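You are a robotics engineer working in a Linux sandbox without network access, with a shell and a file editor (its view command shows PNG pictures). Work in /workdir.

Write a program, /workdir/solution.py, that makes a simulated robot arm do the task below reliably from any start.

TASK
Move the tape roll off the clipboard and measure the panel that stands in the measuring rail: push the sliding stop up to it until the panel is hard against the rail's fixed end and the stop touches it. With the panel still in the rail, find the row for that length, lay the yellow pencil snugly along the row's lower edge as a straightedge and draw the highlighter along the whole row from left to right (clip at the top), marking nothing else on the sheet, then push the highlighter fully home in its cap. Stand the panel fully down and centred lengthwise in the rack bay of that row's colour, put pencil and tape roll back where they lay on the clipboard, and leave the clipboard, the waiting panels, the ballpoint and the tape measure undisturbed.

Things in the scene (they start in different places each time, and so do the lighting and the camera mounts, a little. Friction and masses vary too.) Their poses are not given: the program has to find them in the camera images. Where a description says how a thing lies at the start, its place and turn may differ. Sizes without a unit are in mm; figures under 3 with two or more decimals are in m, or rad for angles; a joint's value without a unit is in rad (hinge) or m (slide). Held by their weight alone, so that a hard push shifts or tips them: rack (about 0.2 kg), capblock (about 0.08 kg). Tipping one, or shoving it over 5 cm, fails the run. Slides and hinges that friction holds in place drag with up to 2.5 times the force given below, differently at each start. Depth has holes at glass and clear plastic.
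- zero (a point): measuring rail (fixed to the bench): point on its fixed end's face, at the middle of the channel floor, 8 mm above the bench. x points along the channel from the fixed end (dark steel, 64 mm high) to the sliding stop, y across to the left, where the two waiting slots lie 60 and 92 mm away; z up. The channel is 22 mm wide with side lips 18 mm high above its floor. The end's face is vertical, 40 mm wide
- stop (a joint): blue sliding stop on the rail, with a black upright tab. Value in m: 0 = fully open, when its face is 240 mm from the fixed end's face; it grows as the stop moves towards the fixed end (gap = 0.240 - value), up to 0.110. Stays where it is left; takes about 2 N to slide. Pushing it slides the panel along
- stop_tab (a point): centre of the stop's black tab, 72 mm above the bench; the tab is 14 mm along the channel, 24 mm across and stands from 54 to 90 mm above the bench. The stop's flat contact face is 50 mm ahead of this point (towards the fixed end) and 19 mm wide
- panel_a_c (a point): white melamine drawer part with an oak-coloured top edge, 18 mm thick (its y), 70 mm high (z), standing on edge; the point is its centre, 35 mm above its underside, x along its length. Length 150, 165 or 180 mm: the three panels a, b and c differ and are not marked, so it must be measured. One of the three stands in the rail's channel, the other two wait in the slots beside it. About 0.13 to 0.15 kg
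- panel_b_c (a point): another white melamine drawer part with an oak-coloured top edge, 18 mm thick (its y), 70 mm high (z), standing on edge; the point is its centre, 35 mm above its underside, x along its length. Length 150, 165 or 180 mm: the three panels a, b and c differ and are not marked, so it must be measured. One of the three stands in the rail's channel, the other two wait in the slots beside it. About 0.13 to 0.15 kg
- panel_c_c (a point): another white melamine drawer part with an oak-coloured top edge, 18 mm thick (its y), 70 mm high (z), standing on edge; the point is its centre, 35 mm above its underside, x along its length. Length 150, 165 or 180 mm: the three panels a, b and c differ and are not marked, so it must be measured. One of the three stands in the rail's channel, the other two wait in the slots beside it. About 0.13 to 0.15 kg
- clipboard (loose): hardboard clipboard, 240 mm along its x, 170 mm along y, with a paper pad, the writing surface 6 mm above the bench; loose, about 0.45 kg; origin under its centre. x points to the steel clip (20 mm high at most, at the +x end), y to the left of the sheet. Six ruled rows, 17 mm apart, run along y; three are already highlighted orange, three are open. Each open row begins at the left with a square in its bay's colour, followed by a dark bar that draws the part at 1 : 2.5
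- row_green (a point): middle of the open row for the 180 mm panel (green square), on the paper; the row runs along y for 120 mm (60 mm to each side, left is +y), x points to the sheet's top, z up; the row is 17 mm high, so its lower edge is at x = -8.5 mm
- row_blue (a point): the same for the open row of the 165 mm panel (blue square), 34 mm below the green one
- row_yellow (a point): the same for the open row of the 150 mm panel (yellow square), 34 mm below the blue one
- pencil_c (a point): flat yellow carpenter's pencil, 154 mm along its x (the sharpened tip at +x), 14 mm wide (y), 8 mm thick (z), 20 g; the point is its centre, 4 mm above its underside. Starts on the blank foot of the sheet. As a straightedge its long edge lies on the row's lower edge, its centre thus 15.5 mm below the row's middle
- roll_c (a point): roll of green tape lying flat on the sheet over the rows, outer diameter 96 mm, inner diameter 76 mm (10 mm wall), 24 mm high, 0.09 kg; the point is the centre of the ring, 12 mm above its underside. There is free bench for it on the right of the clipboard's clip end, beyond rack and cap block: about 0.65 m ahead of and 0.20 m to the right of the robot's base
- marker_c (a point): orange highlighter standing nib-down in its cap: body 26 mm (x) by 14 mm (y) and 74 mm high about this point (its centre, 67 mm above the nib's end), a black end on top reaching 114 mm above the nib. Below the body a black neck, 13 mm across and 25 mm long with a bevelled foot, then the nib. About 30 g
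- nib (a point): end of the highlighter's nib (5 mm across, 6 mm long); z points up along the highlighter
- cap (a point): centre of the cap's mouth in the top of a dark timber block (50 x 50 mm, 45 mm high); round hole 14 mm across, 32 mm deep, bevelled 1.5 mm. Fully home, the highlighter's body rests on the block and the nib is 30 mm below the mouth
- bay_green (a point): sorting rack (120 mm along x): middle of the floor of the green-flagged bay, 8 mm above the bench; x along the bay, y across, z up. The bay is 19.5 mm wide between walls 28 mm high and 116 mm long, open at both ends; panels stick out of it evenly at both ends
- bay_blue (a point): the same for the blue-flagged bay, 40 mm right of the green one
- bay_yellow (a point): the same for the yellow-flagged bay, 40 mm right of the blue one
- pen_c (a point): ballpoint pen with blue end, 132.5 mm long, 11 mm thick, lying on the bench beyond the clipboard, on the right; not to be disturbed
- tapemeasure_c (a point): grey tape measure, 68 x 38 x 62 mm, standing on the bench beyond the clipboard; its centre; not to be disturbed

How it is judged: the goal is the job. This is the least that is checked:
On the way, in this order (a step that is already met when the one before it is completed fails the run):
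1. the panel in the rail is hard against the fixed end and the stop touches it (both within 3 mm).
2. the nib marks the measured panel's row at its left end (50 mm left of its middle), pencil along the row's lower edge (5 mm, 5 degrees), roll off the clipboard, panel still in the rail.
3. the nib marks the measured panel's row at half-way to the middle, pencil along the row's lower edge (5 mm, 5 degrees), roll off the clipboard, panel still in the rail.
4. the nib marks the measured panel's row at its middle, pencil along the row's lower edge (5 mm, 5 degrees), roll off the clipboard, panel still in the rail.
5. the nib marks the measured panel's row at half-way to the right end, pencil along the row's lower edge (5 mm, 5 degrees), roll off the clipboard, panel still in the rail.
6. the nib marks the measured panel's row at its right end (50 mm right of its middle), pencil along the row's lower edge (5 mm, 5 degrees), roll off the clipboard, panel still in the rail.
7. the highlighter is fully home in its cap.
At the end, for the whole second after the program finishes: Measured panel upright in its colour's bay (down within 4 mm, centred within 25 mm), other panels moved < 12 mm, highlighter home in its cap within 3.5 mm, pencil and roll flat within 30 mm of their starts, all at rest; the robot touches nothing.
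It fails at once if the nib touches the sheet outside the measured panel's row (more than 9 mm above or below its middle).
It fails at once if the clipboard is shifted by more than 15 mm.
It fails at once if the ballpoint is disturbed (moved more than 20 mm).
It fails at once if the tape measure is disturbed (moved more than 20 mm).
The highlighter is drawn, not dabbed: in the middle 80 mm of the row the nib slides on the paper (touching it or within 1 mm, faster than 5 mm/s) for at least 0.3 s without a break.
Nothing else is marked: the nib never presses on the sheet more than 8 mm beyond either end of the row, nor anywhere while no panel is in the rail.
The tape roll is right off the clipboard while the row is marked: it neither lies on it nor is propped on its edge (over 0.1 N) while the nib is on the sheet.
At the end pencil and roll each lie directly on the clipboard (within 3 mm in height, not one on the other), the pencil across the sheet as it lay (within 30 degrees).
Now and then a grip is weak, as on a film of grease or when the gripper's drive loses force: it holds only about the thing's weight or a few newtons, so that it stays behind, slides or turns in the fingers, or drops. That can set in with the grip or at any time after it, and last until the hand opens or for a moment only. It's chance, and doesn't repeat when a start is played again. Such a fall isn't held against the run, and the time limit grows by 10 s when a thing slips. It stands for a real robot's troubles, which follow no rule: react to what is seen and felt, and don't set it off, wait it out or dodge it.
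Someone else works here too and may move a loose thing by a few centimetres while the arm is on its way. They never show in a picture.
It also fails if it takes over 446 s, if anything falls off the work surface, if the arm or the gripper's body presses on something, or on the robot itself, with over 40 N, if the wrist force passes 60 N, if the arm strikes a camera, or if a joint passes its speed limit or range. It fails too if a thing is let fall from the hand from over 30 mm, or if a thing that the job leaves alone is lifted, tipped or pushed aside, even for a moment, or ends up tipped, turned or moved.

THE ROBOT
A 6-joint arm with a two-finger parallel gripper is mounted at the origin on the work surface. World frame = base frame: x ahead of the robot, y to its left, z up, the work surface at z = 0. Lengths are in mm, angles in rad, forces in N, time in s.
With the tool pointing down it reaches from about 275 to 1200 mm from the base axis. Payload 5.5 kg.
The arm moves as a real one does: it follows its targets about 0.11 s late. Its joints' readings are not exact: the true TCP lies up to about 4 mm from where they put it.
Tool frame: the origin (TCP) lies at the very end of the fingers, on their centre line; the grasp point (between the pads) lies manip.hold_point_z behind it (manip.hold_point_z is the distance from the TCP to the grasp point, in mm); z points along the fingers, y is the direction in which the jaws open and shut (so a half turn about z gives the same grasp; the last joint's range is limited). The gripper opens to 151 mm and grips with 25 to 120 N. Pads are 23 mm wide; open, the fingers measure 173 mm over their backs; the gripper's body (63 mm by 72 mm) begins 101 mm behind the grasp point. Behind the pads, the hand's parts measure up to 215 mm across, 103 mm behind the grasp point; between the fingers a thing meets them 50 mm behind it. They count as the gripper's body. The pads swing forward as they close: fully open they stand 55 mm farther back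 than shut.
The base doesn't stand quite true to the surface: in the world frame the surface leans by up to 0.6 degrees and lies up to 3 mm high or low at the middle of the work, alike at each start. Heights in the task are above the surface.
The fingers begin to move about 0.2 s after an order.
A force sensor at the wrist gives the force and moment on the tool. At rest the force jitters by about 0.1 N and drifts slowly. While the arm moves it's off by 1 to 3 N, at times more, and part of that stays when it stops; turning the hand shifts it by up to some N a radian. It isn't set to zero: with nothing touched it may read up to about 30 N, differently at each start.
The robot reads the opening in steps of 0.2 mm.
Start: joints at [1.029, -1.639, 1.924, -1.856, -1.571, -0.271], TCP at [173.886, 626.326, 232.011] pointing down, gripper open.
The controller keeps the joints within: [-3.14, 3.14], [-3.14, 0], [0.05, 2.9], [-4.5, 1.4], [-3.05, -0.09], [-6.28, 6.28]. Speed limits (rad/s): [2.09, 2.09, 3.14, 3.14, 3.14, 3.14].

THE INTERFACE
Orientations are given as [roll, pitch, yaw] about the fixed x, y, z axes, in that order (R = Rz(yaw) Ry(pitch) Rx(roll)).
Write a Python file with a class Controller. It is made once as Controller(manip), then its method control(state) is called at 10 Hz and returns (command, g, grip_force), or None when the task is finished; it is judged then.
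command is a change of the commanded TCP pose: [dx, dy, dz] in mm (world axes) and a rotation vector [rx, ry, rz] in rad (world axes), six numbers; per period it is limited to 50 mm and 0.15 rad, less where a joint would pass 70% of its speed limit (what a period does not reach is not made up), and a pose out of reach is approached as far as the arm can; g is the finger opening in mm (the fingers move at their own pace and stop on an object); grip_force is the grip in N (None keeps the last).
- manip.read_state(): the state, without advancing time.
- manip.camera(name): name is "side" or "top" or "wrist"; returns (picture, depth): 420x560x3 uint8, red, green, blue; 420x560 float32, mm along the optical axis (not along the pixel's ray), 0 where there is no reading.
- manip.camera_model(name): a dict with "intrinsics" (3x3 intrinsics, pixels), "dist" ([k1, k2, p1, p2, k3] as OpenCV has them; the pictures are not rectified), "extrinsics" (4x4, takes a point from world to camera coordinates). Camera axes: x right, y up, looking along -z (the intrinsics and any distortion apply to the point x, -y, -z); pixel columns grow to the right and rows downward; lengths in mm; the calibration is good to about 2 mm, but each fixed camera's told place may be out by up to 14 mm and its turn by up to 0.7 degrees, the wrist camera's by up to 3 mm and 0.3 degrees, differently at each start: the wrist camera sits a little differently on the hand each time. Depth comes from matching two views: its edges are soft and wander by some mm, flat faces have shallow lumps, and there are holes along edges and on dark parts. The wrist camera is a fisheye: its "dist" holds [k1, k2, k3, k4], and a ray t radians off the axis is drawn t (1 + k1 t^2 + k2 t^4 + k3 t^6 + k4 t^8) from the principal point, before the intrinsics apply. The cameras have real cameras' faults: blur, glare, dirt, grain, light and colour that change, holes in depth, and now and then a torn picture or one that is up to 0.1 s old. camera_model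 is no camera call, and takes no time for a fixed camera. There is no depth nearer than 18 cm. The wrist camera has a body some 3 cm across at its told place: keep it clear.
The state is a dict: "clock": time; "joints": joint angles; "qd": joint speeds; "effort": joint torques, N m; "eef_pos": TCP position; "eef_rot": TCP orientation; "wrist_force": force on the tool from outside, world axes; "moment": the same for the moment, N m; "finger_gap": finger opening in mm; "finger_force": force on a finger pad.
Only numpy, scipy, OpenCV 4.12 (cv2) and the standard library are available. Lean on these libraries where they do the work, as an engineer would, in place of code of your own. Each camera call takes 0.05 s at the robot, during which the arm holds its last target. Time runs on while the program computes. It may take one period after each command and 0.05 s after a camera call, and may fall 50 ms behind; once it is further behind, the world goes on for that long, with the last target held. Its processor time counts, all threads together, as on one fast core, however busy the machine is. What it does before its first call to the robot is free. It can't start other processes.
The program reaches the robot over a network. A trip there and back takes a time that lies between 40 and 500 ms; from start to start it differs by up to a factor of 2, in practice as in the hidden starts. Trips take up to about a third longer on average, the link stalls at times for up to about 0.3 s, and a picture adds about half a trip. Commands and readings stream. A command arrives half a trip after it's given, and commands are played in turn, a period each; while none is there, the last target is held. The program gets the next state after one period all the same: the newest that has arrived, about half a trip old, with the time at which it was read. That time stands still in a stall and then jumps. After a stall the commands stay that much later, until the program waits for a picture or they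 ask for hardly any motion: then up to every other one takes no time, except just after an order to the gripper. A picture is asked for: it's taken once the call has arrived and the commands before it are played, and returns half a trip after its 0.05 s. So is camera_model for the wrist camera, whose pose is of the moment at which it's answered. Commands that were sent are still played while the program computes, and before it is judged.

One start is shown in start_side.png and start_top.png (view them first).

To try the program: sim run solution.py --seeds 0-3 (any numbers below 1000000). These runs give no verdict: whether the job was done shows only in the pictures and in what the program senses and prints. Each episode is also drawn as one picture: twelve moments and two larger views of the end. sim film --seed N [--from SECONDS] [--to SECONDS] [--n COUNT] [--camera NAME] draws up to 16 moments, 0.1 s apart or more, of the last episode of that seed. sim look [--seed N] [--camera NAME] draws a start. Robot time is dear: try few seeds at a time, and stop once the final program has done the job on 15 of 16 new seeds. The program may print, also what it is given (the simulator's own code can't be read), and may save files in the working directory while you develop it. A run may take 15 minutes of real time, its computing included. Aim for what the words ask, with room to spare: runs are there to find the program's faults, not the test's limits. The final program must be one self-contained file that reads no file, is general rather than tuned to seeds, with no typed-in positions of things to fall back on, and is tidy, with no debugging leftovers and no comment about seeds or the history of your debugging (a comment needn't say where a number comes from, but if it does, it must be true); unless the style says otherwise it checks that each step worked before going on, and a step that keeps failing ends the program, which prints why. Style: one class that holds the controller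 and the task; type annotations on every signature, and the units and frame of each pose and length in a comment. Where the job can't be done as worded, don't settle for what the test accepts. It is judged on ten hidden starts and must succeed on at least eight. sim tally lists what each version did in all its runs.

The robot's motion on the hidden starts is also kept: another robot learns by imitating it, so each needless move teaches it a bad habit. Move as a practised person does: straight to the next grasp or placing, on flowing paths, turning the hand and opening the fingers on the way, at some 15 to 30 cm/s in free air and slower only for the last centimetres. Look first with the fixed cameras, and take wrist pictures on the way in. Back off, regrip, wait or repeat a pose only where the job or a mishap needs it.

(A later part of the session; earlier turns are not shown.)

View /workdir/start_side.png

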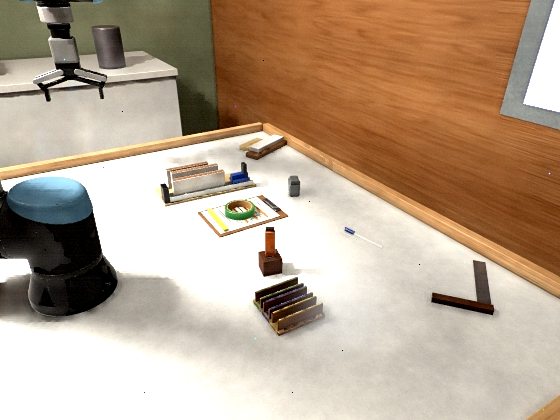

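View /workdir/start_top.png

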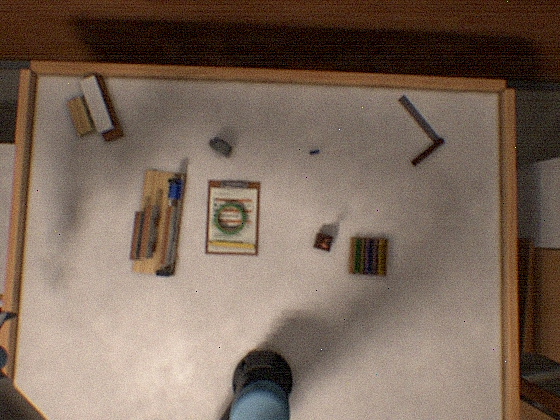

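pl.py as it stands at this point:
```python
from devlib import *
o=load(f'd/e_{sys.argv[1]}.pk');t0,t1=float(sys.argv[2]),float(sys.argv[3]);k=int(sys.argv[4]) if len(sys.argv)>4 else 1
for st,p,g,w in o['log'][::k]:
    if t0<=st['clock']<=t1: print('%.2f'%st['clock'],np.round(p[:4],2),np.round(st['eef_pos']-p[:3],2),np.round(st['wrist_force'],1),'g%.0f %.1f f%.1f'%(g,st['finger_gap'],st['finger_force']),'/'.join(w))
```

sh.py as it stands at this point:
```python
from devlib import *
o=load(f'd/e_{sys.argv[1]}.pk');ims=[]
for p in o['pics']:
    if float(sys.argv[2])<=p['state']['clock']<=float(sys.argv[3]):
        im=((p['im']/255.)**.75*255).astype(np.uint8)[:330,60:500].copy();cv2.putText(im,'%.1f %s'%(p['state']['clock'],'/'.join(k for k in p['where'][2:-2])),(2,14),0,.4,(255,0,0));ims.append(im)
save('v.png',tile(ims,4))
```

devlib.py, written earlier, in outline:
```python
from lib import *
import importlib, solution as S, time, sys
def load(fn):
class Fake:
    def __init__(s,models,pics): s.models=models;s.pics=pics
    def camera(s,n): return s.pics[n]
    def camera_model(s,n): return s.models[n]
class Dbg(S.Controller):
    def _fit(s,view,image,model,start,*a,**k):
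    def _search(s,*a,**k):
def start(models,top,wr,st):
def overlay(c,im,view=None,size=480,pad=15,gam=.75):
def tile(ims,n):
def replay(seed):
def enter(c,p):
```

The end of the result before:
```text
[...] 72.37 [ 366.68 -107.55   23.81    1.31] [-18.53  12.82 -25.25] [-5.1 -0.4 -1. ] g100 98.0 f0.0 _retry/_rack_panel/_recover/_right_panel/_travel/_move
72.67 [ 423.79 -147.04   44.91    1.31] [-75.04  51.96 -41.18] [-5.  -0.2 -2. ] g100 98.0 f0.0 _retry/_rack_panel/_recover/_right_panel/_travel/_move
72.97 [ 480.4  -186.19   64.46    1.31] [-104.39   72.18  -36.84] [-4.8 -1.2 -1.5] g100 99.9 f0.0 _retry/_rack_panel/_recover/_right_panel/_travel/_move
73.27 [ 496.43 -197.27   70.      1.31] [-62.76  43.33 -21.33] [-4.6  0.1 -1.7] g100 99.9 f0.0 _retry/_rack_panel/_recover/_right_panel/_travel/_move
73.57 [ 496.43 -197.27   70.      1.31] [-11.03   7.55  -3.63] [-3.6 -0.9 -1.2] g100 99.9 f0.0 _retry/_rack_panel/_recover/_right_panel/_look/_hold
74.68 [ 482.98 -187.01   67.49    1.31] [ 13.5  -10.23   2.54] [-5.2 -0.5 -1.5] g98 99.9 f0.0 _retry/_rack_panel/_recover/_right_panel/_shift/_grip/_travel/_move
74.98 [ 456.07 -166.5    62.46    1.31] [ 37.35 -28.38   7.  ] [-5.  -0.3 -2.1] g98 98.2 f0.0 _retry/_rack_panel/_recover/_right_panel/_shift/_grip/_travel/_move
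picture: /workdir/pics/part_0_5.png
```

```bash
cd /workdir && python3 pl.py 4 76 116 5 | cut -c1-170 | sed 's/_retry\/_rack_panel\/_recover//'; python3 sh.py 6 54 103; sim film --seed 4 --from 76 --to 115 --n 16 --camera side
```

View /workdir/v.png

```text
76.28 [350.24 -85.79  31.89   1.31] [ 32.31 -24.95  16.6 ] [-5.2 -2.2 -3.4] g98 98.0 f0.0 /_right_panel/_shift/_grip/_travel/_move
76.78 [349.7  -85.38  11.18   1.31] [ 0.84 -0.69 19.83] [-5.7 -0.4 -3.1] g98 98.0 f0.0 /_right_panel/_shift/_grip/_travel/_move
77.28 [349.7  -85.38   7.58   1.31] [0.03 0.02 3.44] [-5.1 -0.7 -2.7] g61 98.0 f0.0 /_right_panel/_shift/_grip/_close
77.78 [349.7  -85.38   7.58   1.31] [0.01 0.01 0.01] [-5.1 -0.6 -2.7] g61 79.8 f0.0 /_right_panel/_shift/_grip/_close
78.28 [349.59 -85.54  32.82   1.27] [  0.11   0.19 -24.89] [-5.5 -0.4 -3.7] g61 69.3 f17.2 /_right_panel/_shift/_travel/_move
78.78 [349.16 -86.18  56.67   1.15] [  0.46   0.45 -22.62] [-5.6 -1.3 -3.5] g61 60.9 f0.0 /_right_panel/_shift/_travel/_move/_mind_load
79.28 [347.81 -89.48  87.05   1.15] [  1.4    3.28 -30.36] [-4.9 -0.5 -2.2] g40 60.9 f0.0 /_travel/_move
79.78 [ 340.85 -106.44  121.37    1.16] [  6.63  16.06 -33.54] [-5.  -0.4 -1.8] g40 42.8 f0.0 /_travel/_move
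80.28 [ 333.73 -123.79  154.76    1.17] [  6.76  16.77 -32.43] [-5.5 -0.4 -2. ] g40 39.9 f0.0 /_travel/_move
80.78 [ 330.48 -131.71  170.      1.18] [  2.86   7.41 -14.32] [-5.4 -0.3 -1.8] g40 39.9 f0.0 /_look/_hold
82.32 [ 335.47 -132.84  132.85    1.24] [-4.95  1.12 37.18] [-5.  -0.5 -1.5] g98 39.9 f0.0 /_travel/_move
82.82 [ 341.23 -134.14   90.      1.31] [-4.6   0.68 37.29] [-4.5 -0.5 -1.3] g98 75.5 f0.0 /_look/_hold
84.03 [ 346.74 -114.72   59.02    1.31] [ -5.5  -19.44  31.03] [-5.  -0.4 -1.5] g98 98.0 f0.0 /_shift/_grip/_travel/_move
84.53 [351.62 -97.51  10.42   1.31] [ -3.74 -15.04  43.76] [-5.2  0.4 -1.8] g98 98.0 f0.0 /_shift/_grip/_travel/_move
85.03 [351.62 -97.51  -2.25   1.31] [-0.02  0.04 11.98] [-5.2 -0.2 -1.3] g98 98.0 f0.0 /_shift/_grip/_travel/_move
85.53 [351.62 -97.51  -2.25   1.31] [-0.01  0.03  0.1 ] [-5.  -0.5 -1.5] g61 98.0 f0.0 /_shift/_grip/_close
86.03 [351.6  -97.5    8.34   1.31] [  0.16  -0.15 -10.37] [-6.4  0.9  3.7] g61 69.3 f26.2 /_shift/_travel/_move
86.53 [348.15 -94.74  22.36   1.31] [  2.99  -2.36 -11.43] [-4.7 -0.3 -4.1] g61 69.1 f27.8 /_shift/_travel/_move
87.03 [348.15 -94.74   1.74   1.31] [ 0.01  0.01 19.45] [-5.6 -0.4 -3.3] g61 69.1 f27.8 /_shift/_travel/_move
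87.53 [348.15 -94.74   0.64   1.31] [-0.18  0.19  0.96] [-4.9 -0.2 -3.6] g61 69.1 f27.8 /_shift/_hold
88.03 [348.15 -94.74   0.64   1.31] [-0.1   0.14 -0.11] [-4.9 -0.3 -3.3] g61 69.1 f27.8 /_shift/_hold
88.53 [348.15 -94.74  -0.34   1.31] [-0.09  0.15  0.8 ] [-4.9 -0.4 -3.1] g61 69.1 f27.8 /_shift/_feel
89.03 [348.15 -94.74  -1.3    1.31] [-0.14  0.13  0.8 ] [-4.8 -0.2 -3.5] g61 69.1 f27.8 /_shift/_feel
89.53 [348.15 -94.74  -2.24   1.31] [-0.13  0.16  0.8 ] [-5.  -0.5 -3.1] g61 69.1 f27.8 /_shift/_feel
90.03 [348.15 -94.74  -1.95   1.31] [ 0.16 -0.1  -0.08] [-9.4  3.4 11.1] g98 69.1 f29.0 /_shift/_release/_open
90.53 [348.15 -94.74  -1.95   1.31] [-0.02  0.06 -0.02] [-5.5  0.1 -1.8] g98 71.7 f0.0 /_shift/_release/_open
91.03 [ 383.72 -119.34   31.19    1.31] [-35.61  24.66 -32.48] [-5.  -0.3 -1.8] g100 98.0 f0.0 /_right_panel/_travel/_move
91.53 [ 480.   -185.91   64.34    1.31] [-92.5   63.93 -31.81] [-6.1  0.2 -1.6] g100 99.9 f0.0 /_right_panel/_travel/_move
92.03 [ 496.43 -197.27   70.      1.31] [-15.44  10.61  -5.13] [-4.1 -0.8 -1.7] g100 99.9 f0.0 /_right_panel/_look/_hold
93.33 [ 474.01 -180.17   65.81    1.31] [ 22.42 -17.08   4.2 ] [-5.2 -0.4 -1.3] g98 99.9 f0.0 /_right_panel/_shift/_grip/_travel/_move
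93.83 [ 429.17 -145.98   57.44    1.31] [ 43.02 -32.96   7.92] [-4.6  0.7 -1.5] g98 98.0 f0.0 /_right_panel/_shift/_grip/_travel/_move
94.33 [ 384.33 -111.79   49.07    1.31] [ 43.02 -33.1    7.91] [-5.6 -0.9 -2.3] g98 98.0 f0.0 /_right_panel/_shift/_grip/_travel/_move
94.83 [350.24 -85.79  31.9    1.31] [ 32.32 -24.94  16.61] [-5.  -0.8 -2.2] g98 98.0 f0.0 /_right_panel/_shift/_grip/_travel/_move
95.33 [349.7  -85.38  11.19   1.31] [ 0.86 -0.69 19.83] [-5.1 -1.4 -2.5] g98 98.0 f0.0 /_right_panel/_shift/_grip/_travel/_move
95.83 [349.7  -85.38   7.6    1.31] [0.01 0.02 3.44] [-5.  -1.2 -2.8] g61 98.0 f0.0 /_right_panel/_shift/_grip/_close
96.33 [349.7  -85.38   7.6    1.31] [ 0.02 -0.01  0.02] [-4.9 -0.4 -2.8] g61 79.8 f0.0 /_right_panel/_shift/_grip/_close
96.83 [349.59 -85.54  32.87   1.27] [  0.12   0.15 -24.91] [-5.1 -0.8 -4.6] g61 69.1 f27.6 /_right_panel/_shift/_travel/_move
97.33 [349.02 -86.4   62.75   1.11] [  0.56   0.66 -28.69] [-5.6 -0.2 -5.2] g61 69.1 f27.6 /_right_panel/_shift/_travel/_move
97.83 [348.44 -87.28  77.71   0.94] [  0.54   0.84 -14.42] [-4.9 -0.4 -3.7] g61 69.1 f27.7 /_right_panel/_shift/_travel/_move
98.33 [347.85 -88.17  89.46   0.78] [  0.46   0.96 -11.54] [-6.  -0.6 -3.8] g61 69.1 f27.7 /_right_panel/_shift/_travel/_move
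98.83 [347.27 -89.05  99.96   0.61] [  0.31   1.03 -10.42] [-5.   0.5 -4.5] g61 69.1 f27.8 /_right_panel/_shift/_travel/_move
99.33 [346.69 -89.93 108.92   0.44] [ 0.25  1.1  -8.86] [-5.4  0.8 -3.4] g61 69.1 f27.8 /_right_panel/_shift/_travel/_move
99.83 [346.1  -90.82 116.09   0.27] [ 0.3   1.06 -7.06] [-5.   2.  -3.6] g61 69.1 f27.8 /_right_panel/_shift/_travel/_move
100.33 [345.52 -91.7  121.26   0.11] [ 0.44  1.02 -5.05] [-5.   1.4 -3.5] g61 69.1 f27.8 /_right_panel/_shift/_travel/_move
100.83 [344.94 -92.58 124.29  -0.06] [ 0.48  0.97 -2.99] [-5.5  1.8 -2.7] g61 69.1 f27.8 /_right_panel/_shift/_travel/_move
101.33 [344.36 -93.46 124.52  -0.23] [ 0.54  0.92 -0.28] [-3.9  1.1 -3.1] g61 69.1 f27.8 /_right_panel/_shift/_travel/_move
101.83 [344.22 -93.67  94.37  -0.27] [ 0.19  0.2  29.19] [-4.5  1.6 -2.8] g61 69.1 f27.8 /_right_panel/_shift/_travel/_move
102.33 [344.22 -93.67  85.    -0.27] [-0.04  0.08  9.01] [-3.4  1.4 -2.5] g61 69.1 f27.8 /_right_panel/_shift/_travel/_move
102.83 [344.22 -93.67  85.    -0.27] [ 0.09 -0.05  0.3 ] [-2.8  1.2  6.8] g61 69.1 f28.4 /_right_panel/_shift/_hold
103.33 [344.22 -93.67  84.6   -0.27] [ 0.12 -0.06  0.73] [-3.1  1.6  7.4] g61 69.1 f28.4 /_right_panel/_shift/_feel
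103.83 [344.22 -93.67  85.23  -0.27] [ 0.22 -0.14 -0.02] [-2.3  1.8 15.8] g61 69.1 f28.9 /_right_panel/_shift/_release/_hold
104.33 [344.22 -93.67  85.23  -0.27] [ 0.11 -0.02  0.17] [-3.3  1.6  3.4] g98 69.1 f28.2 /_right_panel/_shift/_release/_open
104.83 [344.22 -93.67 127.5   -0.27] [  0.02   0.02 -42.27] [-3.7  1.8 -1.1] g46 98.0 f0.0 /_right_panel/_shift/_grip/_travel/_move
105.33 [344.29 -94.02 203.9   -0.2 ] [ -0.06   0.37 -71.78] [-4.7  2.  -3.1] g46 79.8 f0.0 /_right_panel/_shift/_grip/_travel/_move
105.83 [344.49 -94.96 203.9   -0.04] [ 0.03  0.79 -0.66] [-3.8  1.2 -2.6] g46 68.8 f30.9 /_right_panel/_shift/_grip/_travel/_move
106.33 [344.68 -95.89 203.89   0.13] [-0.23  0.97 -0.08] [-3.8  1.3 -3.2] g46 68.8 f30.9 /_right_panel/_shift/_grip/_travel/_move
106.83 [344.88 -96.83 203.88   0.3 ] [-0.25  1.02 -0.11] [-4.9  1.6 -3.3] g46 68.8 f30.9 /_right_panel/_shift/_grip/_travel/_move
107.33 [345.07 -97.77 203.87   0.47] [-0.36  1.07 -0.14] [-5.6  1.6 -3.2] g46 68.8 f30.9 /_right_panel/_shift/_grip/_travel/_move
107.83 [345.27 -98.7  203.87   0.63] [-0.44  1.11 -0.16] [-4.9  1.  -3.2] g46 68.8 f30.9 /_right_panel/_shift/_grip/_travel/_move
108.33 [345.46 -99.64 203.86   0.8 ] [-0.48  1.12 -0.23] [-5.7  0.7 -3.4] g46 68.8 f30.9 /_right_panel/_shift/_grip/_travel/_move
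108.83 [ 345.66 -100.57  203.85    0.97] [-0.41  1.06 -0.26] [-5.5  0.2 -4. ] g46 68.8 f30.9 /_right_panel/_shift/_grip/_travel/_move
109.33 [ 345.85 -101.51  203.85    1.14] [-0.28  0.97 -0.18] [-4.9 -0.1 -4.8] g46 68.8 f30.9 /_right_panel/_shift/_grip/_travel/_move
109.83 [ 346.03 -102.37  197.99    1.29] [-0.22  0.89  5.78] [-6.2 -0.5 -4.5] g46 68.8 f30.9 /_right_panel/_shift/_grip/_travel/_move
110.33 [ 346.05 -102.46  129.65    1.31] [ 0.03 -0.19 65.76] [-4.4 -1.2 -4.7] g46 68.8 f30.9 /_right_panel/_shift/_grip/_travel/_move
110.83 [ 346.05 -102.46   91.36    1.31] [-0.01 -0.06 36.13] [-5.7 -0.2 -3.9] g46 68.8 f30.9 /_right_panel/_shift/_grip/_travel/_move
111.33 [ 346.05 -102.46   79.71    1.31] [-0.02  0.   10.93] [-4.7 -0.6 -4.5] g46 68.8 f30.9 /_right_panel/_shift/_grip/_travel/_move
111.83 [ 346.05 -102.46   79.71    1.31] [-0.03  0.04  0.02] [-5.4 -0.6 -4.7] g46 68.8 f30.9 /_right_panel/_shift/_grip/_close/_open
112.33 [ 346.05 -102.46   79.71    1.31] [-0.03  0.05 -0.06] [-5.4 -0.6 -4.6] g46 68.8 f30.9 /_right_panel/_shift/_grip/_close/_open
112.83 [ 346.05 -102.46   79.71    1.31] [-0.02  0.03 -0.04] [-5.5 -0.7 -4.4] g46 68.8 f30.9 /_right_panel/_shift/_grip/_close/_open
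113.33 [ 346.05 -102.46   79.71    1.31] [-0.01 -0.02 -0.03] [-5.3 -0.7 -4.7] g46 68.8 f30.9 /_right_panel/_shift/_grip/_close/_open
113.83 [ 346.05 -102.46   79.71    1.31] [-0.03  0.03 -0.05] [-5.3 -0.5 -4.5] g46 68.8 f30.9 /_right_panel/_shift/_grip/_close/_open
picture: /workdir/pics/part_1_4.png
```

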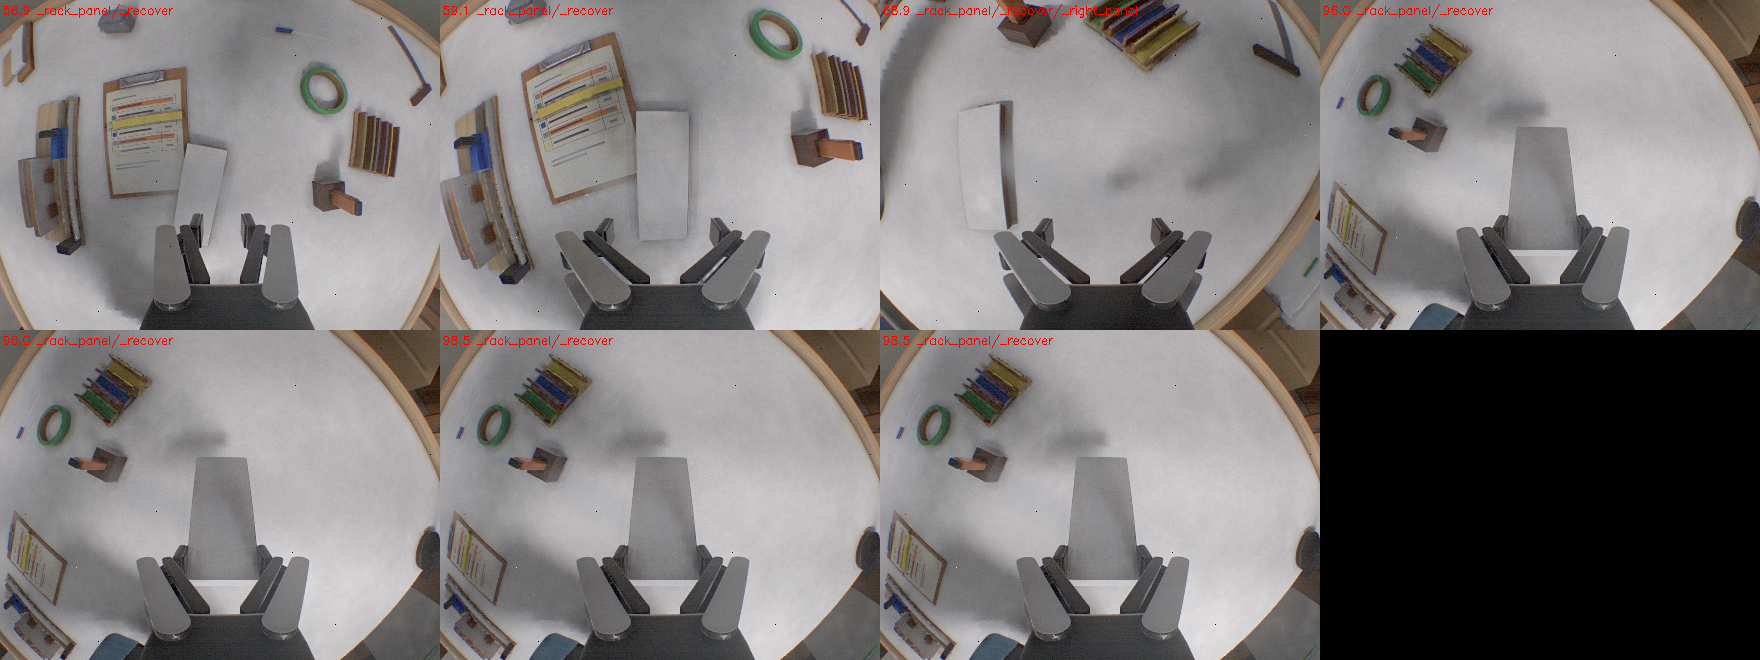

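```bash
cd /workdir && cat > t11.py <<'E'
from devlib import *
ims=[]
for seed in map(int,sys.argv[1:]):
    o,c=replay(seed)
    for p in o['pics']:
        if '_right_panel' in p['where']:
            v=enter(c,p);lying,w,t=c._find_fallen(v,'panel');sp=lying[[0,1,3]]
            side=-np.sign(c._into(sp,v.frame[:2,3])[1])*-1
            print(seed,side,[[round(c._sample(v,im,sp,(-55,55,35*side,35*side,z,z)),2) for z in (0,3,6,9,12,15,18,21)] for im in (v.red/(v.grey+.05),v.grey)])
            c.draws=[c._project(v.lens,v.frame,c._placed(v,sp,np.array([[[x,35*side,z] for x in (-60,-30,0,30,60)] for z in (0,18)],float)))]
            ims.append(overlay(c,p['im'],pad=30))
save('v.png',tile(ims,4))
E
python3 t11.py 4 5 6
```

View /workdir/v.png

```text
4 -1.0 [[0.24, 0.31, 0.32, 0.29, 0.22, 0.1, -0.0, -0.03], [0.32, 0.29, 0.29, 0.32, 0.36, 0.52, 0.84, 1.09]]
4 -1.0 [[0.23, 0.31, 0.33, 0.3, 0.23, 0.11, -0.0, -0.03], [0.31, 0.27, 0.27, 0.3, 0.34, 0.48, 0.8, 1.07]]
5 -1.0 [[0.2, 0.35, 0.45, 0.46, 0.4, 0.24, 0.05, -0.02], [0.28, 0.21, 0.17, 0.17, 0.19, 0.29, 0.59, 0.92]]
6 -1.0 [[0.05, 0.08, 0.1, 0.12, 0.11, 0.06, -0.01, -0.03], [0.53, 0.48, 0.46, 0.47, 0.48, 0.55, 0.81, 1.07]]
```

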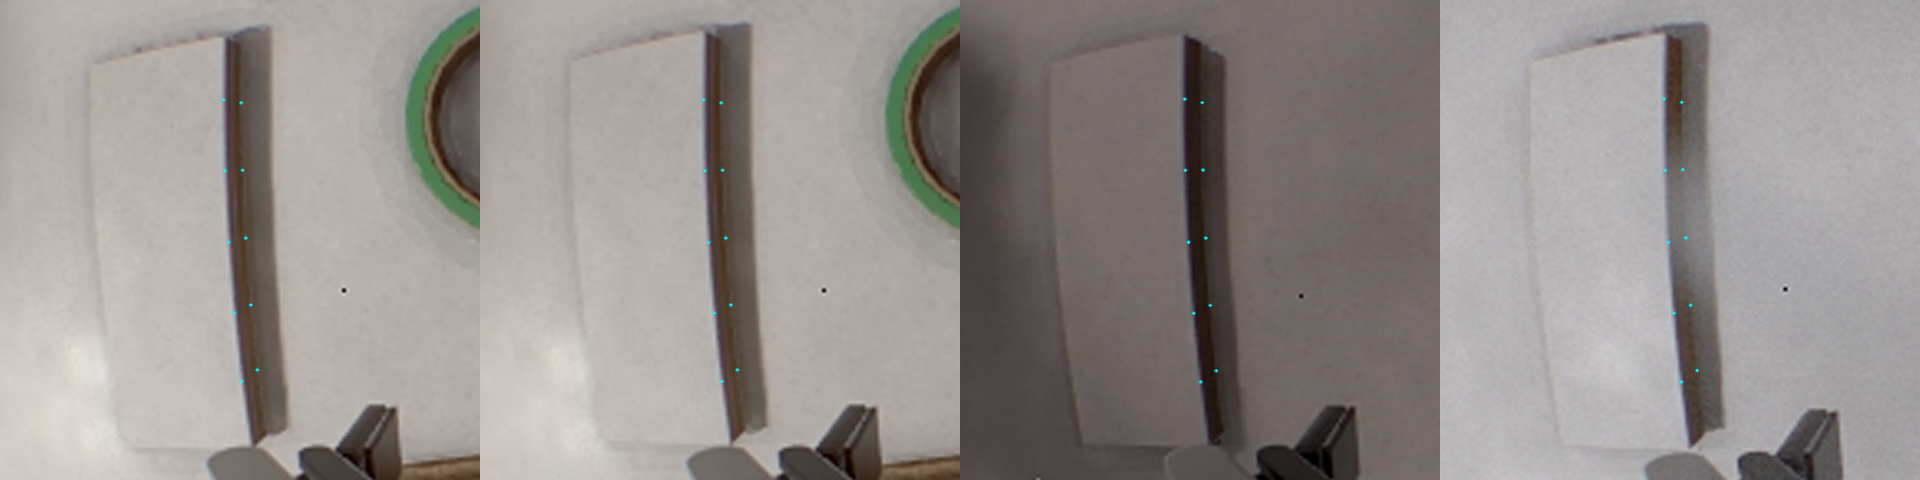

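```bash
cd /workdir && cat slips.py; python3 slips.py 0 1 2 3 4 5 6; ls d/*.pk | head -60
```

```text
from devlib import *
for s in sys.argv[1:]:
    o=load(f'd/e_{s}.pk');L=o['log'];print('seed',s)
    for (a,_,g0,_),(b,p,g,w) in zip(L,L[1:]):
        if g==g0 and a['finger_force']>3 and abs(a['finger_force']-b['finger_force'])>2.5 and '_open' not in w and '_measure_panel' not in w: print('  %.1f'%b['clock'],'f %.1f->%.1f gap %.1f->%.1f'%(a['finger_force'],b['finger_force'],a['finger_gap'],b['finger_gap']),np.round(b['eef_pos']),'/'.join(w[1:]))
seed 0
  9.2 f 9.4->4.7 gap -0.0->-0.0 [623. 217.  74.] _mark_row/_move_roll/_approach/_travel/_move
  14.1 f 28.7->31.3 gap 96.1->96.1 [648. -99.  -4.] _mark_row/_move_roll/_travel/_move
  50.2 f 3.9->25.2 gap 17.7->17.0 [475. 235.  52.] _rack_panel/_travel/_move
seed 1
  10.1 f 8.7->1.4 gap -0.0->-0.0 [491. 354.  76.] _mark_row/_move_roll/_approach/_travel/_move
  17.7 f 31.2->0.0 gap 95.4->105.6 [ 701. -193.   -9.] _mark_row/_move_pencil/_approach/_travel/_move
  24.9 f 24.9->0.0 gap 11.7->22.0 [587.  97.  10.] _mark_row/_take_marker/_approach/_travel/_move
  30.5 f 4.3->25.0 gap 13.9->13.1 [ 577. -110.   74.] _mark_row/_draw/_travel/_move
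  49.0 f 24.8->0.0 gap 13.1->23.4 [ 577. -110.   74.] _rack_panel/_take_panel/_approach/_travel/_move
  65.8 f 25.2->0.0 gap 17.0->27.2 [ 407. -367.   50.] _put_back/_move_pencil/_approach/_travel/_move
  73.6 f 24.9->0.0 gap 11.7->22.0 [546.  98.  10.] _put_back/_move_roll/_approach/_travel/_move
  81.8 f 31.2->0.0 gap 95.4->105.6 [645. 105.  -2.] _put_back/_move
seed 2
  10.4 f 9.9->1.9 gap -0.0->-0.0 [621. 237.  73.] _mark_row/_move_roll/_approach/_travel/_move
  17.3 f 31.2->0.0 gap 95.1->102.8 [ 701. -213.  -12.] _mark_row/_move_pencil/_approach/_travel/_move
  24.6 f 24.9->0.0 gap 11.7->19.4 [635.  12.   7.] _mark_row/_take_marker/_approach/_travel/_move
  49.0 f 24.9->0.0 gap 13.1->20.8 [ 529. -203.   73.] _rack_panel/_take_panel/_approach/_travel/_move
  69.2 f 25.3->0.0 gap 17.0->24.6 [ 443. -391.   47.] _put_back/_move_pencil/_approach/_travel/_move
  77.2 f 25.3->0.0 gap 11.7->19.4 [524.  11.   9.] _put_back/_move_roll/_approach/_travel/_move
  84.6 f 31.2->0.0 gap 95.1->102.8 [609.  28.  -4.] _put_back/_move
seed 3
  10.1 f 5.8->0.4 gap -0.0->-0.0 [581. 271.  73.] _mark_row/_move_roll/_approach/_travel/_move
  22.6 f 14.2->0.0 gap 96.3->111.4 [ 653. -194.  -15.] _mark_row/_move_pencil/_approach/_travel/_move
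  30.0 f 25.0->0.0 gap 11.7->27.5 [667.  25.   7.] _mark_row/_take_marker/_approach/_travel/_move
  62.4 f 8.8->0.0 gap 13.9->28.9 [ 438. -274.   68.] _rack_panel/_take_panel/_approach/_travel/_move
  93.5 f 19.7->0.0 gap 12.4->27.2 [554.  19.   8.] _put_back/_move_roll/_approach/_travel/_move
  101.4 f 14.3->0.0 gap 96.3->111.1 [655.  27.  -4.] _put_back/_move
  109.2 f 19.4->0.0 gap 12.4->27.5 [554.  19.   8.] _put_back/_move
seed 4
  8.5 f 8.7->4.9 gap -0.0->-0.0 [615. 339.  74.] _mark_row/_move_roll/_approach/_travel/_move
  13.2 f 27.7->31.3 gap 96.1->96.1 [543.  77.  -3.] _mark_row/_move_roll/_travel/_move
  51.8 f 25.2->0.0 gap 17.2->19.8 [452. 154. 139.] _rack_panel/_travel/_move
  59.1 f 25.9->13.8 gap 69.3->69.5 [410.  85.   3.] _rack_panel/_recover/_shift/_travel/_move
  59.2 f 13.8->6.2 gap 69.5->69.8 [410.  85.   3.] _rack_panel/_recover/_shift/_travel/_move
  59.7 f 3.2->0.0 gap 69.8->61.2 [407.  76.  25.] _rack_panel/_recover/_shift/_travel/_move/_mind_load
  72.1 f 28.0->0.0 gap 69.1->76.7 [348. -95.  -1.] _rack_panel/_recover/_right_panel/_travel/_move
  78.2 f 27.2->20.1 gap 69.1->69.3 [350. -85.   8.] _rack_panel/_recover/_right_panel/_shift/_travel/_move
  78.3 f 20.1->17.2 gap 69.3->69.3 [350. -85.   8.] _rack_panel/_recover/_right_panel/_shift/_travel/_move
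  78.5 f 16.1->12.7 gap 69.3->69.3 [350. -85.  13.] _rack_panel/_recover/_right_panel/_shift/_travel/_move
  78.7 f 12.6->0.0 gap 68.6->61.2 [350. -86.  26.] _rack_panel/_recover/_right_panel/_shift/_travel/_move/_mind_load
seed 5
  9.1 f 8.5->4.8 gap -0.0->-0.0 [620. 233.  76.] _mark_row/_move_roll/_approach/_travel/_move
  13.0 f 27.2->31.2 gap 96.1->96.1 [560.  93.  -1.] _mark_row/_move_roll/_travel/_move
  28.8 f 24.9->2.9 gap 13.1->13.9 [ 488. -180.   76.] _mark_row/_draw/_travel/_move
  39.4 f 11.2->0.0 gap 13.4->30.1 [ 492. -158.  105.] _mark_row/_take_marker/_approach/_travel/_move
  44.0 f 24.7->2.9 gap 13.1->13.9 [ 493. -158.  100.] _mark_row/_draw/_travel/_move
  66.7 f 4.9->24.7 gap 17.7->17.2 [464. 240.  46.] _rack_panel/_travel/_move
  68.8 f 25.4->0.0 gap 17.2->18.6 [483.  45. 178.] _rack_panel/_travel/_move
  86.8 f 18.7->26.3 gap 69.3->69.1 [ 285. -216.    9.] _rack_panel/_recover/_right_panel/_shift/_travel/_move
  96.0 f 27.9->0.0 gap 69.1->82.0 [ 276. -221.   84.] _rack_panel/_recover/_right_panel/_shift/_grip/_travel/_move
seed 6
  12.8 f 17.5->28.3 gap 96.6->96.1 [561. 145.  -3.] _mark_row/_move_roll/_travel/_move
  13.2 f 28.6->31.3 gap 96.1->96.1 [561. 145.  -3.] _mark_row/_move_roll/_travel/_move
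  15.6 f 31.3->0.0 gap 96.1->103.7 [ 652. -194.  -11.] _mark_row/_move_pencil/_approach/_travel/_move
  22.5 f 24.9->0.0 gap 11.7->19.4 [576. 145.   9.] _mark_row/_take_marker/_approach/_travel/_move
  46.5 f 24.7->0.0 gap 13.1->20.8 [ 451. -208.   73.] _rack_panel/_take_panel/_approach/_travel/_move
  54.6 f 24.9->0.0 gap 17.2->22.9 [471. 121. 169.] _rack_panel/_travel/_move
  67.3 f 27.5->0.0 gap 69.8->77.4 [ 250. -293.   -1.] _rack_panel/_recover/_right_panel/_travel/_move
  81.5 f 28.0->0.0 gap 69.1->76.7 [ 247. -289.   84.] _rack_panel/_recover/_right_panel/_shift/_grip/_travel/_move
d/e_0.pk
d/e_1.pk
d/e_2.pk
d/e_3.pk
d/e_4.pk
d/e_5.pk
d/e_6.pk
d/p1_1799224580227538059.pk
d/s_00.pk
d/s_01.pk
d/s_02.pk
d/s_03.pk
d/s_04.pk
d/s_05.pk
d/s_06.pk
d/s_07.pk
d/s_08.pk
d/s_09.pk
d/s_10.pk
d/s_11.pk
d/s_12.pk
d/s_13.pk
d/s_14.pk
d/s_15.pk
d/w_0.pk
```

```bash
cd /workdir && python3 pl.py 5 28 33 2 | cut -c1-150; python3 pl.py 5 43.4 48 2 | cut -c1-150; echo; python3 pl.py 0 49.6 54 2 | cut -c1-150;  python3 - <<'E'
from devlib import *
for s in range(7):
    L=load(f'd/e_{s}.pk')['log'];run=[]
    for st,p,g,w in L:
        weak=0.3<st['finger_force']<20 and st['finger_gap']>g+2
        if weak: run.append((round(st['clock'],1),round(st['finger_force'],1),round(st['eef_pos'][2])));ww=w
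        else:
            if len(run)>1: print(s,len(run),run[0],run[len(run)//2],run[-1],ww[1:])
            run=[]
E
```

```text
28.18 [ 488.27 -180.07   76.05   -0.6 ] [-0.07  0.04  0.09] [ 2.7 -6.4 -1.2] g4 39.9 f0.0 _retry/_mark_row/_take_marker/_close
28.39 [ 488.27 -180.07   76.05   -0.6 ] [ 0.01 -0.04 -0.01] [ 2.9 -6.1 -1.3] g4 21.7 f0.0 _retry/_mark_row/_take_marker/_close
28.59 [ 488.27 -180.07   80.05   -0.6 ] [ 0.13 -0.12 -3.86] [ 2.7 -6.5  0.1] g4 13.1 f24.9 _retry/_mark_row/_draw/_travel/_move
28.79 [ 488.27 -180.07   91.05   -0.6 ] [  0.    -0.03 -15.01] [ 2.7 -6.6 -0.9] g4 13.9 f2.9 _retry/_mark_row/_draw/_travel/_move
28.99 [ 488.64 -178.45  108.31   -0.59] [ -0.45  -1.54 -30.5 ] [ 2.6 -6.4 -2. ] g4 13.9 f2.6 _retry/_mark_row/_draw/_travel/_move
29.19 [ 493.17 -158.62  135.2    -0.55] [ -4.95 -21.42 -49.  ] [ 2.2 -6.7 -1.5] g4 13.9 f2.3 _retry/_mark_row/_draw/_travel/_move
29.39 [ 502.78 -116.56  149.58   -0.45] [-14.45 -62.91 -49.26] [ 2.1 -7.  -2.1] g4 13.9 f2.3 _retry/_mark_row/_draw/_travel/_move
29.59 [513.75 -68.53 145.81  -0.34] [ -22.73 -100.09  -22.01] [ 3.1 -8.2 -0.9] g4 12.0 f30.3 _retry/_mark_row/_draw/_travel/_move
29.79 [524.82 -20.12 139.99  -0.23] [ -25.69 -114.83    5.24] [ 2.1 -6.4 -1.2] g4 12.0 f30.3 _retry/_mark_row/_draw/_travel/_move
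29.99 [535.88  28.29 134.17  -0.12] [ -26.23 -117.01   13.76] [ 3.3 -5.9 -0.4] g4 12.0 f30.3 _retry/_mark_row/_draw/_travel/_move
30.19 [546.94  76.7  128.35  -0.01] [ -26.39 -117.03   14.05] [ 2.5 -5.2 -1.1] g4 12.0 f30.3 _retry/_mark_row/_draw/_travel/_move
30.39 [555.49 114.09 123.86   0.07] [ -23.9  -106.06   12.73] [ 1.4 -4.9 -1. ] g4 12.0 f30.3 _retry/_mark_row/_draw/_travel/_move
30.59 [557.57 123.23 122.76   0.09] [-14.96 -66.78   8.02] [ 3.  -5.2  0.4] g4 12.0 f30.3 _retry/_mark_row/_draw/_travel/_move
30.79 [557.57 123.23 122.76   0.09] [ -5.15 -23.17   2.78] [ 3.  -4.9 -1. ] g4 12.0 f30.3 _retry/_mark_row/_draw/_look/_hold
30.99 [556.51 120.02 125.19   0.09] [ 0.4   0.71 -2.21] [ 2.2 -5.2 -1.3] g4 12.0 f30.3 _retry/_mark_row/_cap_marker/_travel/_move
31.81 [547.62  93.35 142.18   0.02] [  9.93  29.89 -19.46] [ 2.3 -5.6 -1.3] g4 12.0 f30.3 _retry/_mark_row/_cap_marker/_travel/_move
32.02 [532.84  48.96 156.29  -0.09] [ 24.23  73.2  -32.87] [ 2.6 -5.  -1.3] g4 12.0 f30.3 _retry/_mark_row/_cap_marker/_travel/_move
32.21 [517.21   2.02 163.46  -0.2 ] [ 34.95 105.21 -29.85] [ 3.8 -4.  -2.4] g4 12.0 f30.3 _retry/_mark_row/_cap_marker/_travel/_move
32.42 [501.57 -44.94 170.54  -0.31] [ 37.81 112.32 -19.1 ] [ 2.5 -5.5 -1.2] g4 12.0 f30.3 _retry/_mark_row/_cap_marker/_travel/_move
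32.61 [485.93 -91.9  177.61  -0.43] [ 38.73 115.12 -17.37] [ 3.7 -5.7 -0.9] g4 12.0 f30.3 _retry/_mark_row/_cap_marker/_travel/_move
32.82 [ 470.91 -137.02  182.27   -0.54] [ 37.43 111.38 -14.66] [ 3.6 -6.2 -2.2] g4 12.0 f30.3 _retry/_mark_row/_cap_marker/_travel/_move
43.46 [ 493.08 -158.79   91.1    -0.62] [  0.15  -0.13 -14.88] [ 2.9 -6.4  0.2] g4 13.1 f24.9 _retry/_mark_row/_draw/_travel/_move
43.66 [ 493.45 -157.21  108.42   -0.61] [ -0.47  -1.5  -30.6 ] [ 3.1 -6.6 -1.7] g4 13.1 f24.7 _retry/_mark_row/_draw/_travel/_move
43.85 [ 497.96 -137.81  135.65   -0.57] [ -4.96 -20.93 -49.91] [ 3.2 -6.7 -1.5] g4 13.1 f24.7 _retry/_mark_row/_draw/_travel/_move
44.05 [507.68 -95.98 149.33  -0.46] [-14.57 -62.33 -49.7 ] [ 2.4 -6.3 -1.1] g4 13.9 f2.9 _retry/_mark_row/_draw/_travel/_move
44.25 [518.84 -48.02 144.93  -0.34] [ -23.28 -100.44  -21.97] [ 2.2 -7.5 -1.4] g4 12.9 f31.2 _retry/_mark_row/_draw/_travel/_move
44.46 [530.08   0.3  138.69  -0.22] [ -26.1  -114.62    6.66] [ 1.7 -6.5 -1.1] g4 12.9 f31.2 _retry/_mark_row/_draw/_travel/_move
44.66 [541.31  48.62 132.45  -0.09] [ -26.65 -116.81   14.81] [ 2.8 -6.6 -1.1] g4 12.9 f31.2 _retry/_mark_row/_draw/_travel/_move
44.85 [552.14  95.2  126.43   0.02] [ -26.9  -117.1    15.09] [ 3.6 -6.6 -0.8] g4 12.9 f31.2 _retry/_mark_row/_draw/_travel/_move
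45.06 [558.02 120.47 123.17   0.09] [-21.07 -92.07  11.91] [ 1.8 -6.  -1.3] g4 12.9 f31.2 _retry/_mark_row/_draw/_travel/_move
45.26 [558.55 122.76 122.87   0.09] [-10.57 -46.6    6.01] [ 1.8 -5.9 -1.4] g4 12.9 f31.2 _retry/_mark_row/_draw/_look/_hold
45.46 [558.55 122.76 122.87   0.09] [ -2.5  -10.86   1.39] [ 3.6 -4.  -1.5] g4 12.9 f31.2 _retry/_mark_row/_draw/_look/_hold
46.30 [566.19 127.06 118.06   0.09] [-7.63 -4.31  4.79] [ 2.4 -5.7 -1.2] g4 12.9 f31.2 _retry/_mark_row/_draw/_move
46.50 [583.14 136.6  104.54   0.1 ] [-24.59 -13.83  18.29] [ 2.3 -5.8 -1.3] g4 12.9 f31.2 _retry/_mark_row/_draw/_move
46.70 [588.63 139.69  89.37   0.1 ] [-26.43 -14.95  31.36] [ 1.9 -6.2 -0.8] g4 12.9 f31.2 _retry/_mark_row/_draw/_move
46.90 [588.63 139.69  78.87   0.1 ] [-12.12  -6.97  31.68] [ 2.8 -5.6 -1.2] g4 12.9 f31.2 _retry/_mark_row/_draw/_move
47.09 [588.63 139.69  74.3    0.1 ] [-1.75 -1.04 21.91] [ 2.6 -5.6 -1.2] g4 12.9 f31.2 _retry/_mark_row/_draw/_move
47.30 [588.63 139.69  73.11   0.1 ] [-0.13 -0.04  9.55] [ 2.6 -5.1 -1.6] g4 12.9 f31.2 _retry/_mark_row/_draw/_move
47.50 [588.63 139.69  73.11   0.1 ] [-0.13 -0.03  2.71] [ 2.2 -5.3 -0.7] g4 12.9 f31.2 _retry/_mark_row/_draw/_feel
47.70 [588.63 139.69  72.93   0.1 ] [-0.09 -0.    0.42] [ 2.1 -5.3 -1. ] g4 12.9 f31.2 _retry/_mark_row/_draw/_feel
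47.90 [588.63 139.69  72.58   0.1 ] [-0.02 -0.04  0.49] [ 2.3 -5.5 -0.9] g4 12.9 f31.2 _retry/_mark_row/_draw/_feel

49.61 [474.45 234.6   51.85  -0.12] [-0.06 -0.02  4.93] [ 5.3  1.9 -6.6] g8 36.1 f0.0 _retry/_rack_panel/_take_panel/_close
49.81 [474.45 234.6   51.85  -0.12] [-0.07  0.02  0.51] [ 5.1  0.9 -7.2] g8 36.1 f0.0 _retry/_rack_panel/_take_panel/_close
50.01 [474.45 234.6   51.85  -0.12] [-0.01  0.03  0.01] [ 5.   1.1 -7.2] g8 33.5 f0.0 _retry/_rack_panel/_take_panel/_close
50.21 [474.48 234.6   52.85  -0.12] [ 0.09  0.03 -0.85] [ 4.1  0.5 -4.2] g8 17.0 f25.2 _retry/_rack_panel/_travel/_move
50.41 [474.76 234.57  60.84  -0.12] [-0.2   0.07 -8.83] [ 4.1  0.4 -4.2] g8 17.0 f25.2 _retry/_rack_panel/_travel/_move
50.61 [475.29 234.51  77.32  -0.12] [ -0.86   0.1  -25.15] [ 5.8  1.1 -9.1] g8 17.0 f24.8 _retry/_rack_panel/_travel/_move
50.73 [476.03 234.42 105.41  -0.12] [ -1.66   0.14 -51.24] [ 5.7  1.2 -9.4] g8 17.0 f24.8 _retry/_rack_panel/_travel/_move
51.01 [474.54 225.34 138.08  -0.11] [  0.26   9.25 -71.43] [ 3.6  1.5 -8.6] g8 17.0 f24.8 _retry/_rack_panel/_travel/_move
51.21 [466.83 187.86 152.64  -0.1 ] [  8.04  46.61 -75.6 ] [ 5.2  0.7 -9.7] g8 17.0 f24.8 _retry/_rack_panel/_travel/_move
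51.41 [456.76 139.1  157.26  -0.08] [ 18.77  95.04 -53.15] [ 5.   1.4 -9.6] g8 17.0 f24.8 _retry/_rack_panel/_travel/_move
51.61 [446.69  90.34 161.89  -0.06] [ 27.82 133.98 -25.98] [ 5.4  3.3 -8.4] g8 17.0 f24.8 _retry/_rack_panel/_travel/_move
51.81 [436.63  41.58 166.51  -0.05] [ 30.8  147.2  -14.62] [ 5.6  1.4 -8.4] g8 17.0 f24.8 _retry/_rack_panel/_travel/_move
52.01 [426.56  -7.17 171.13  -0.03] [ 30.79 148.02 -14.09] [ 5.6  0.7 -8.8] g8 17.0 f24.8 _retry/_rack_panel/_travel/_move
52.21 [416.49 -55.93 175.75  -0.01] [ 30.82 148.06 -14.09] [ 4.8  2.1 -9. ] g8 17.0 f24.8 _retry/_rack_panel/_travel/_move
52.41 [ 406.42 -104.69  180.38    0.01] [ 30.84 148.1  -14.11] [ 5.1  0.8 -8.3] g8 17.0 f24.8 _retry/_rack_panel/_travel/_move
52.61 [ 396.35 -153.47  184.67    0.03] [ 30.87 148.17 -13.8 ] [ 5.4  1.4 -8.3] g8 17.0 f24.8 _retry/_rack_panel/_travel/_move
52.81 [ 386.36 -201.84  185.53    0.05] [ 30.8  147.83 -10.06] [ 5.1  1.6 -8.9] g8 17.0 f24.8 _retry/_rack_panel/_travel/_move
53.01 [ 377.58 -244.36  168.86    0.06] [ 29.54 141.64  11.21] [ 4.5  1.7 -8.7] g8 17.0 f24.8 _retry/_rack_panel/_travel/_move
53.21 [ 370.08 -280.69  136.14    0.08] [ 26.99 129.22  48.2 ] [ 5.8  1.3 -8.4] g8 17.0 f24.8 _retry/_rack_panel/_travel/_move
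53.41 [ 363.85 -310.88  107.26    0.09] [ 23.37 111.18  77.51] [ 4.3  1.9 -7.4] g8 17.0 f24.8 _retry/_rack_panel/_travel/_move
53.61 [ 361.92 -320.23   98.32    0.09] [16.49 77.63 70.64] [ 4.8  1.3 -8.6] g8 17.0 f24.8 _retry/_rack_panel/_travel/_move
53.81 [ 361.92 -320.23   98.32    0.09] [ 8.75 41.07 39.22] [  4.7   1.8 -10.1] g8 17.0 f24.8 _retry/_rack_panel/_look/_hold
4 6 (59.1, 13.8, 3) (59.4, 5.8, 5) (59.6, 3.2, 16) ['_rack_panel', '_recover', '_shift', '_travel', '_move']
4 4 (78.3, 17.2, 8) (78.5, 12.7, 13) (78.6, 12.6, 19) ['_rack_panel', '_recover', '_right_panel', '_shift', '_travel', '_move']
5 7 (28.8, 2.9, 76) (29.1, 2.6, 81) (29.4, 2.3, 100) ['_mark_row', '_draw', '_travel', '_move']
```

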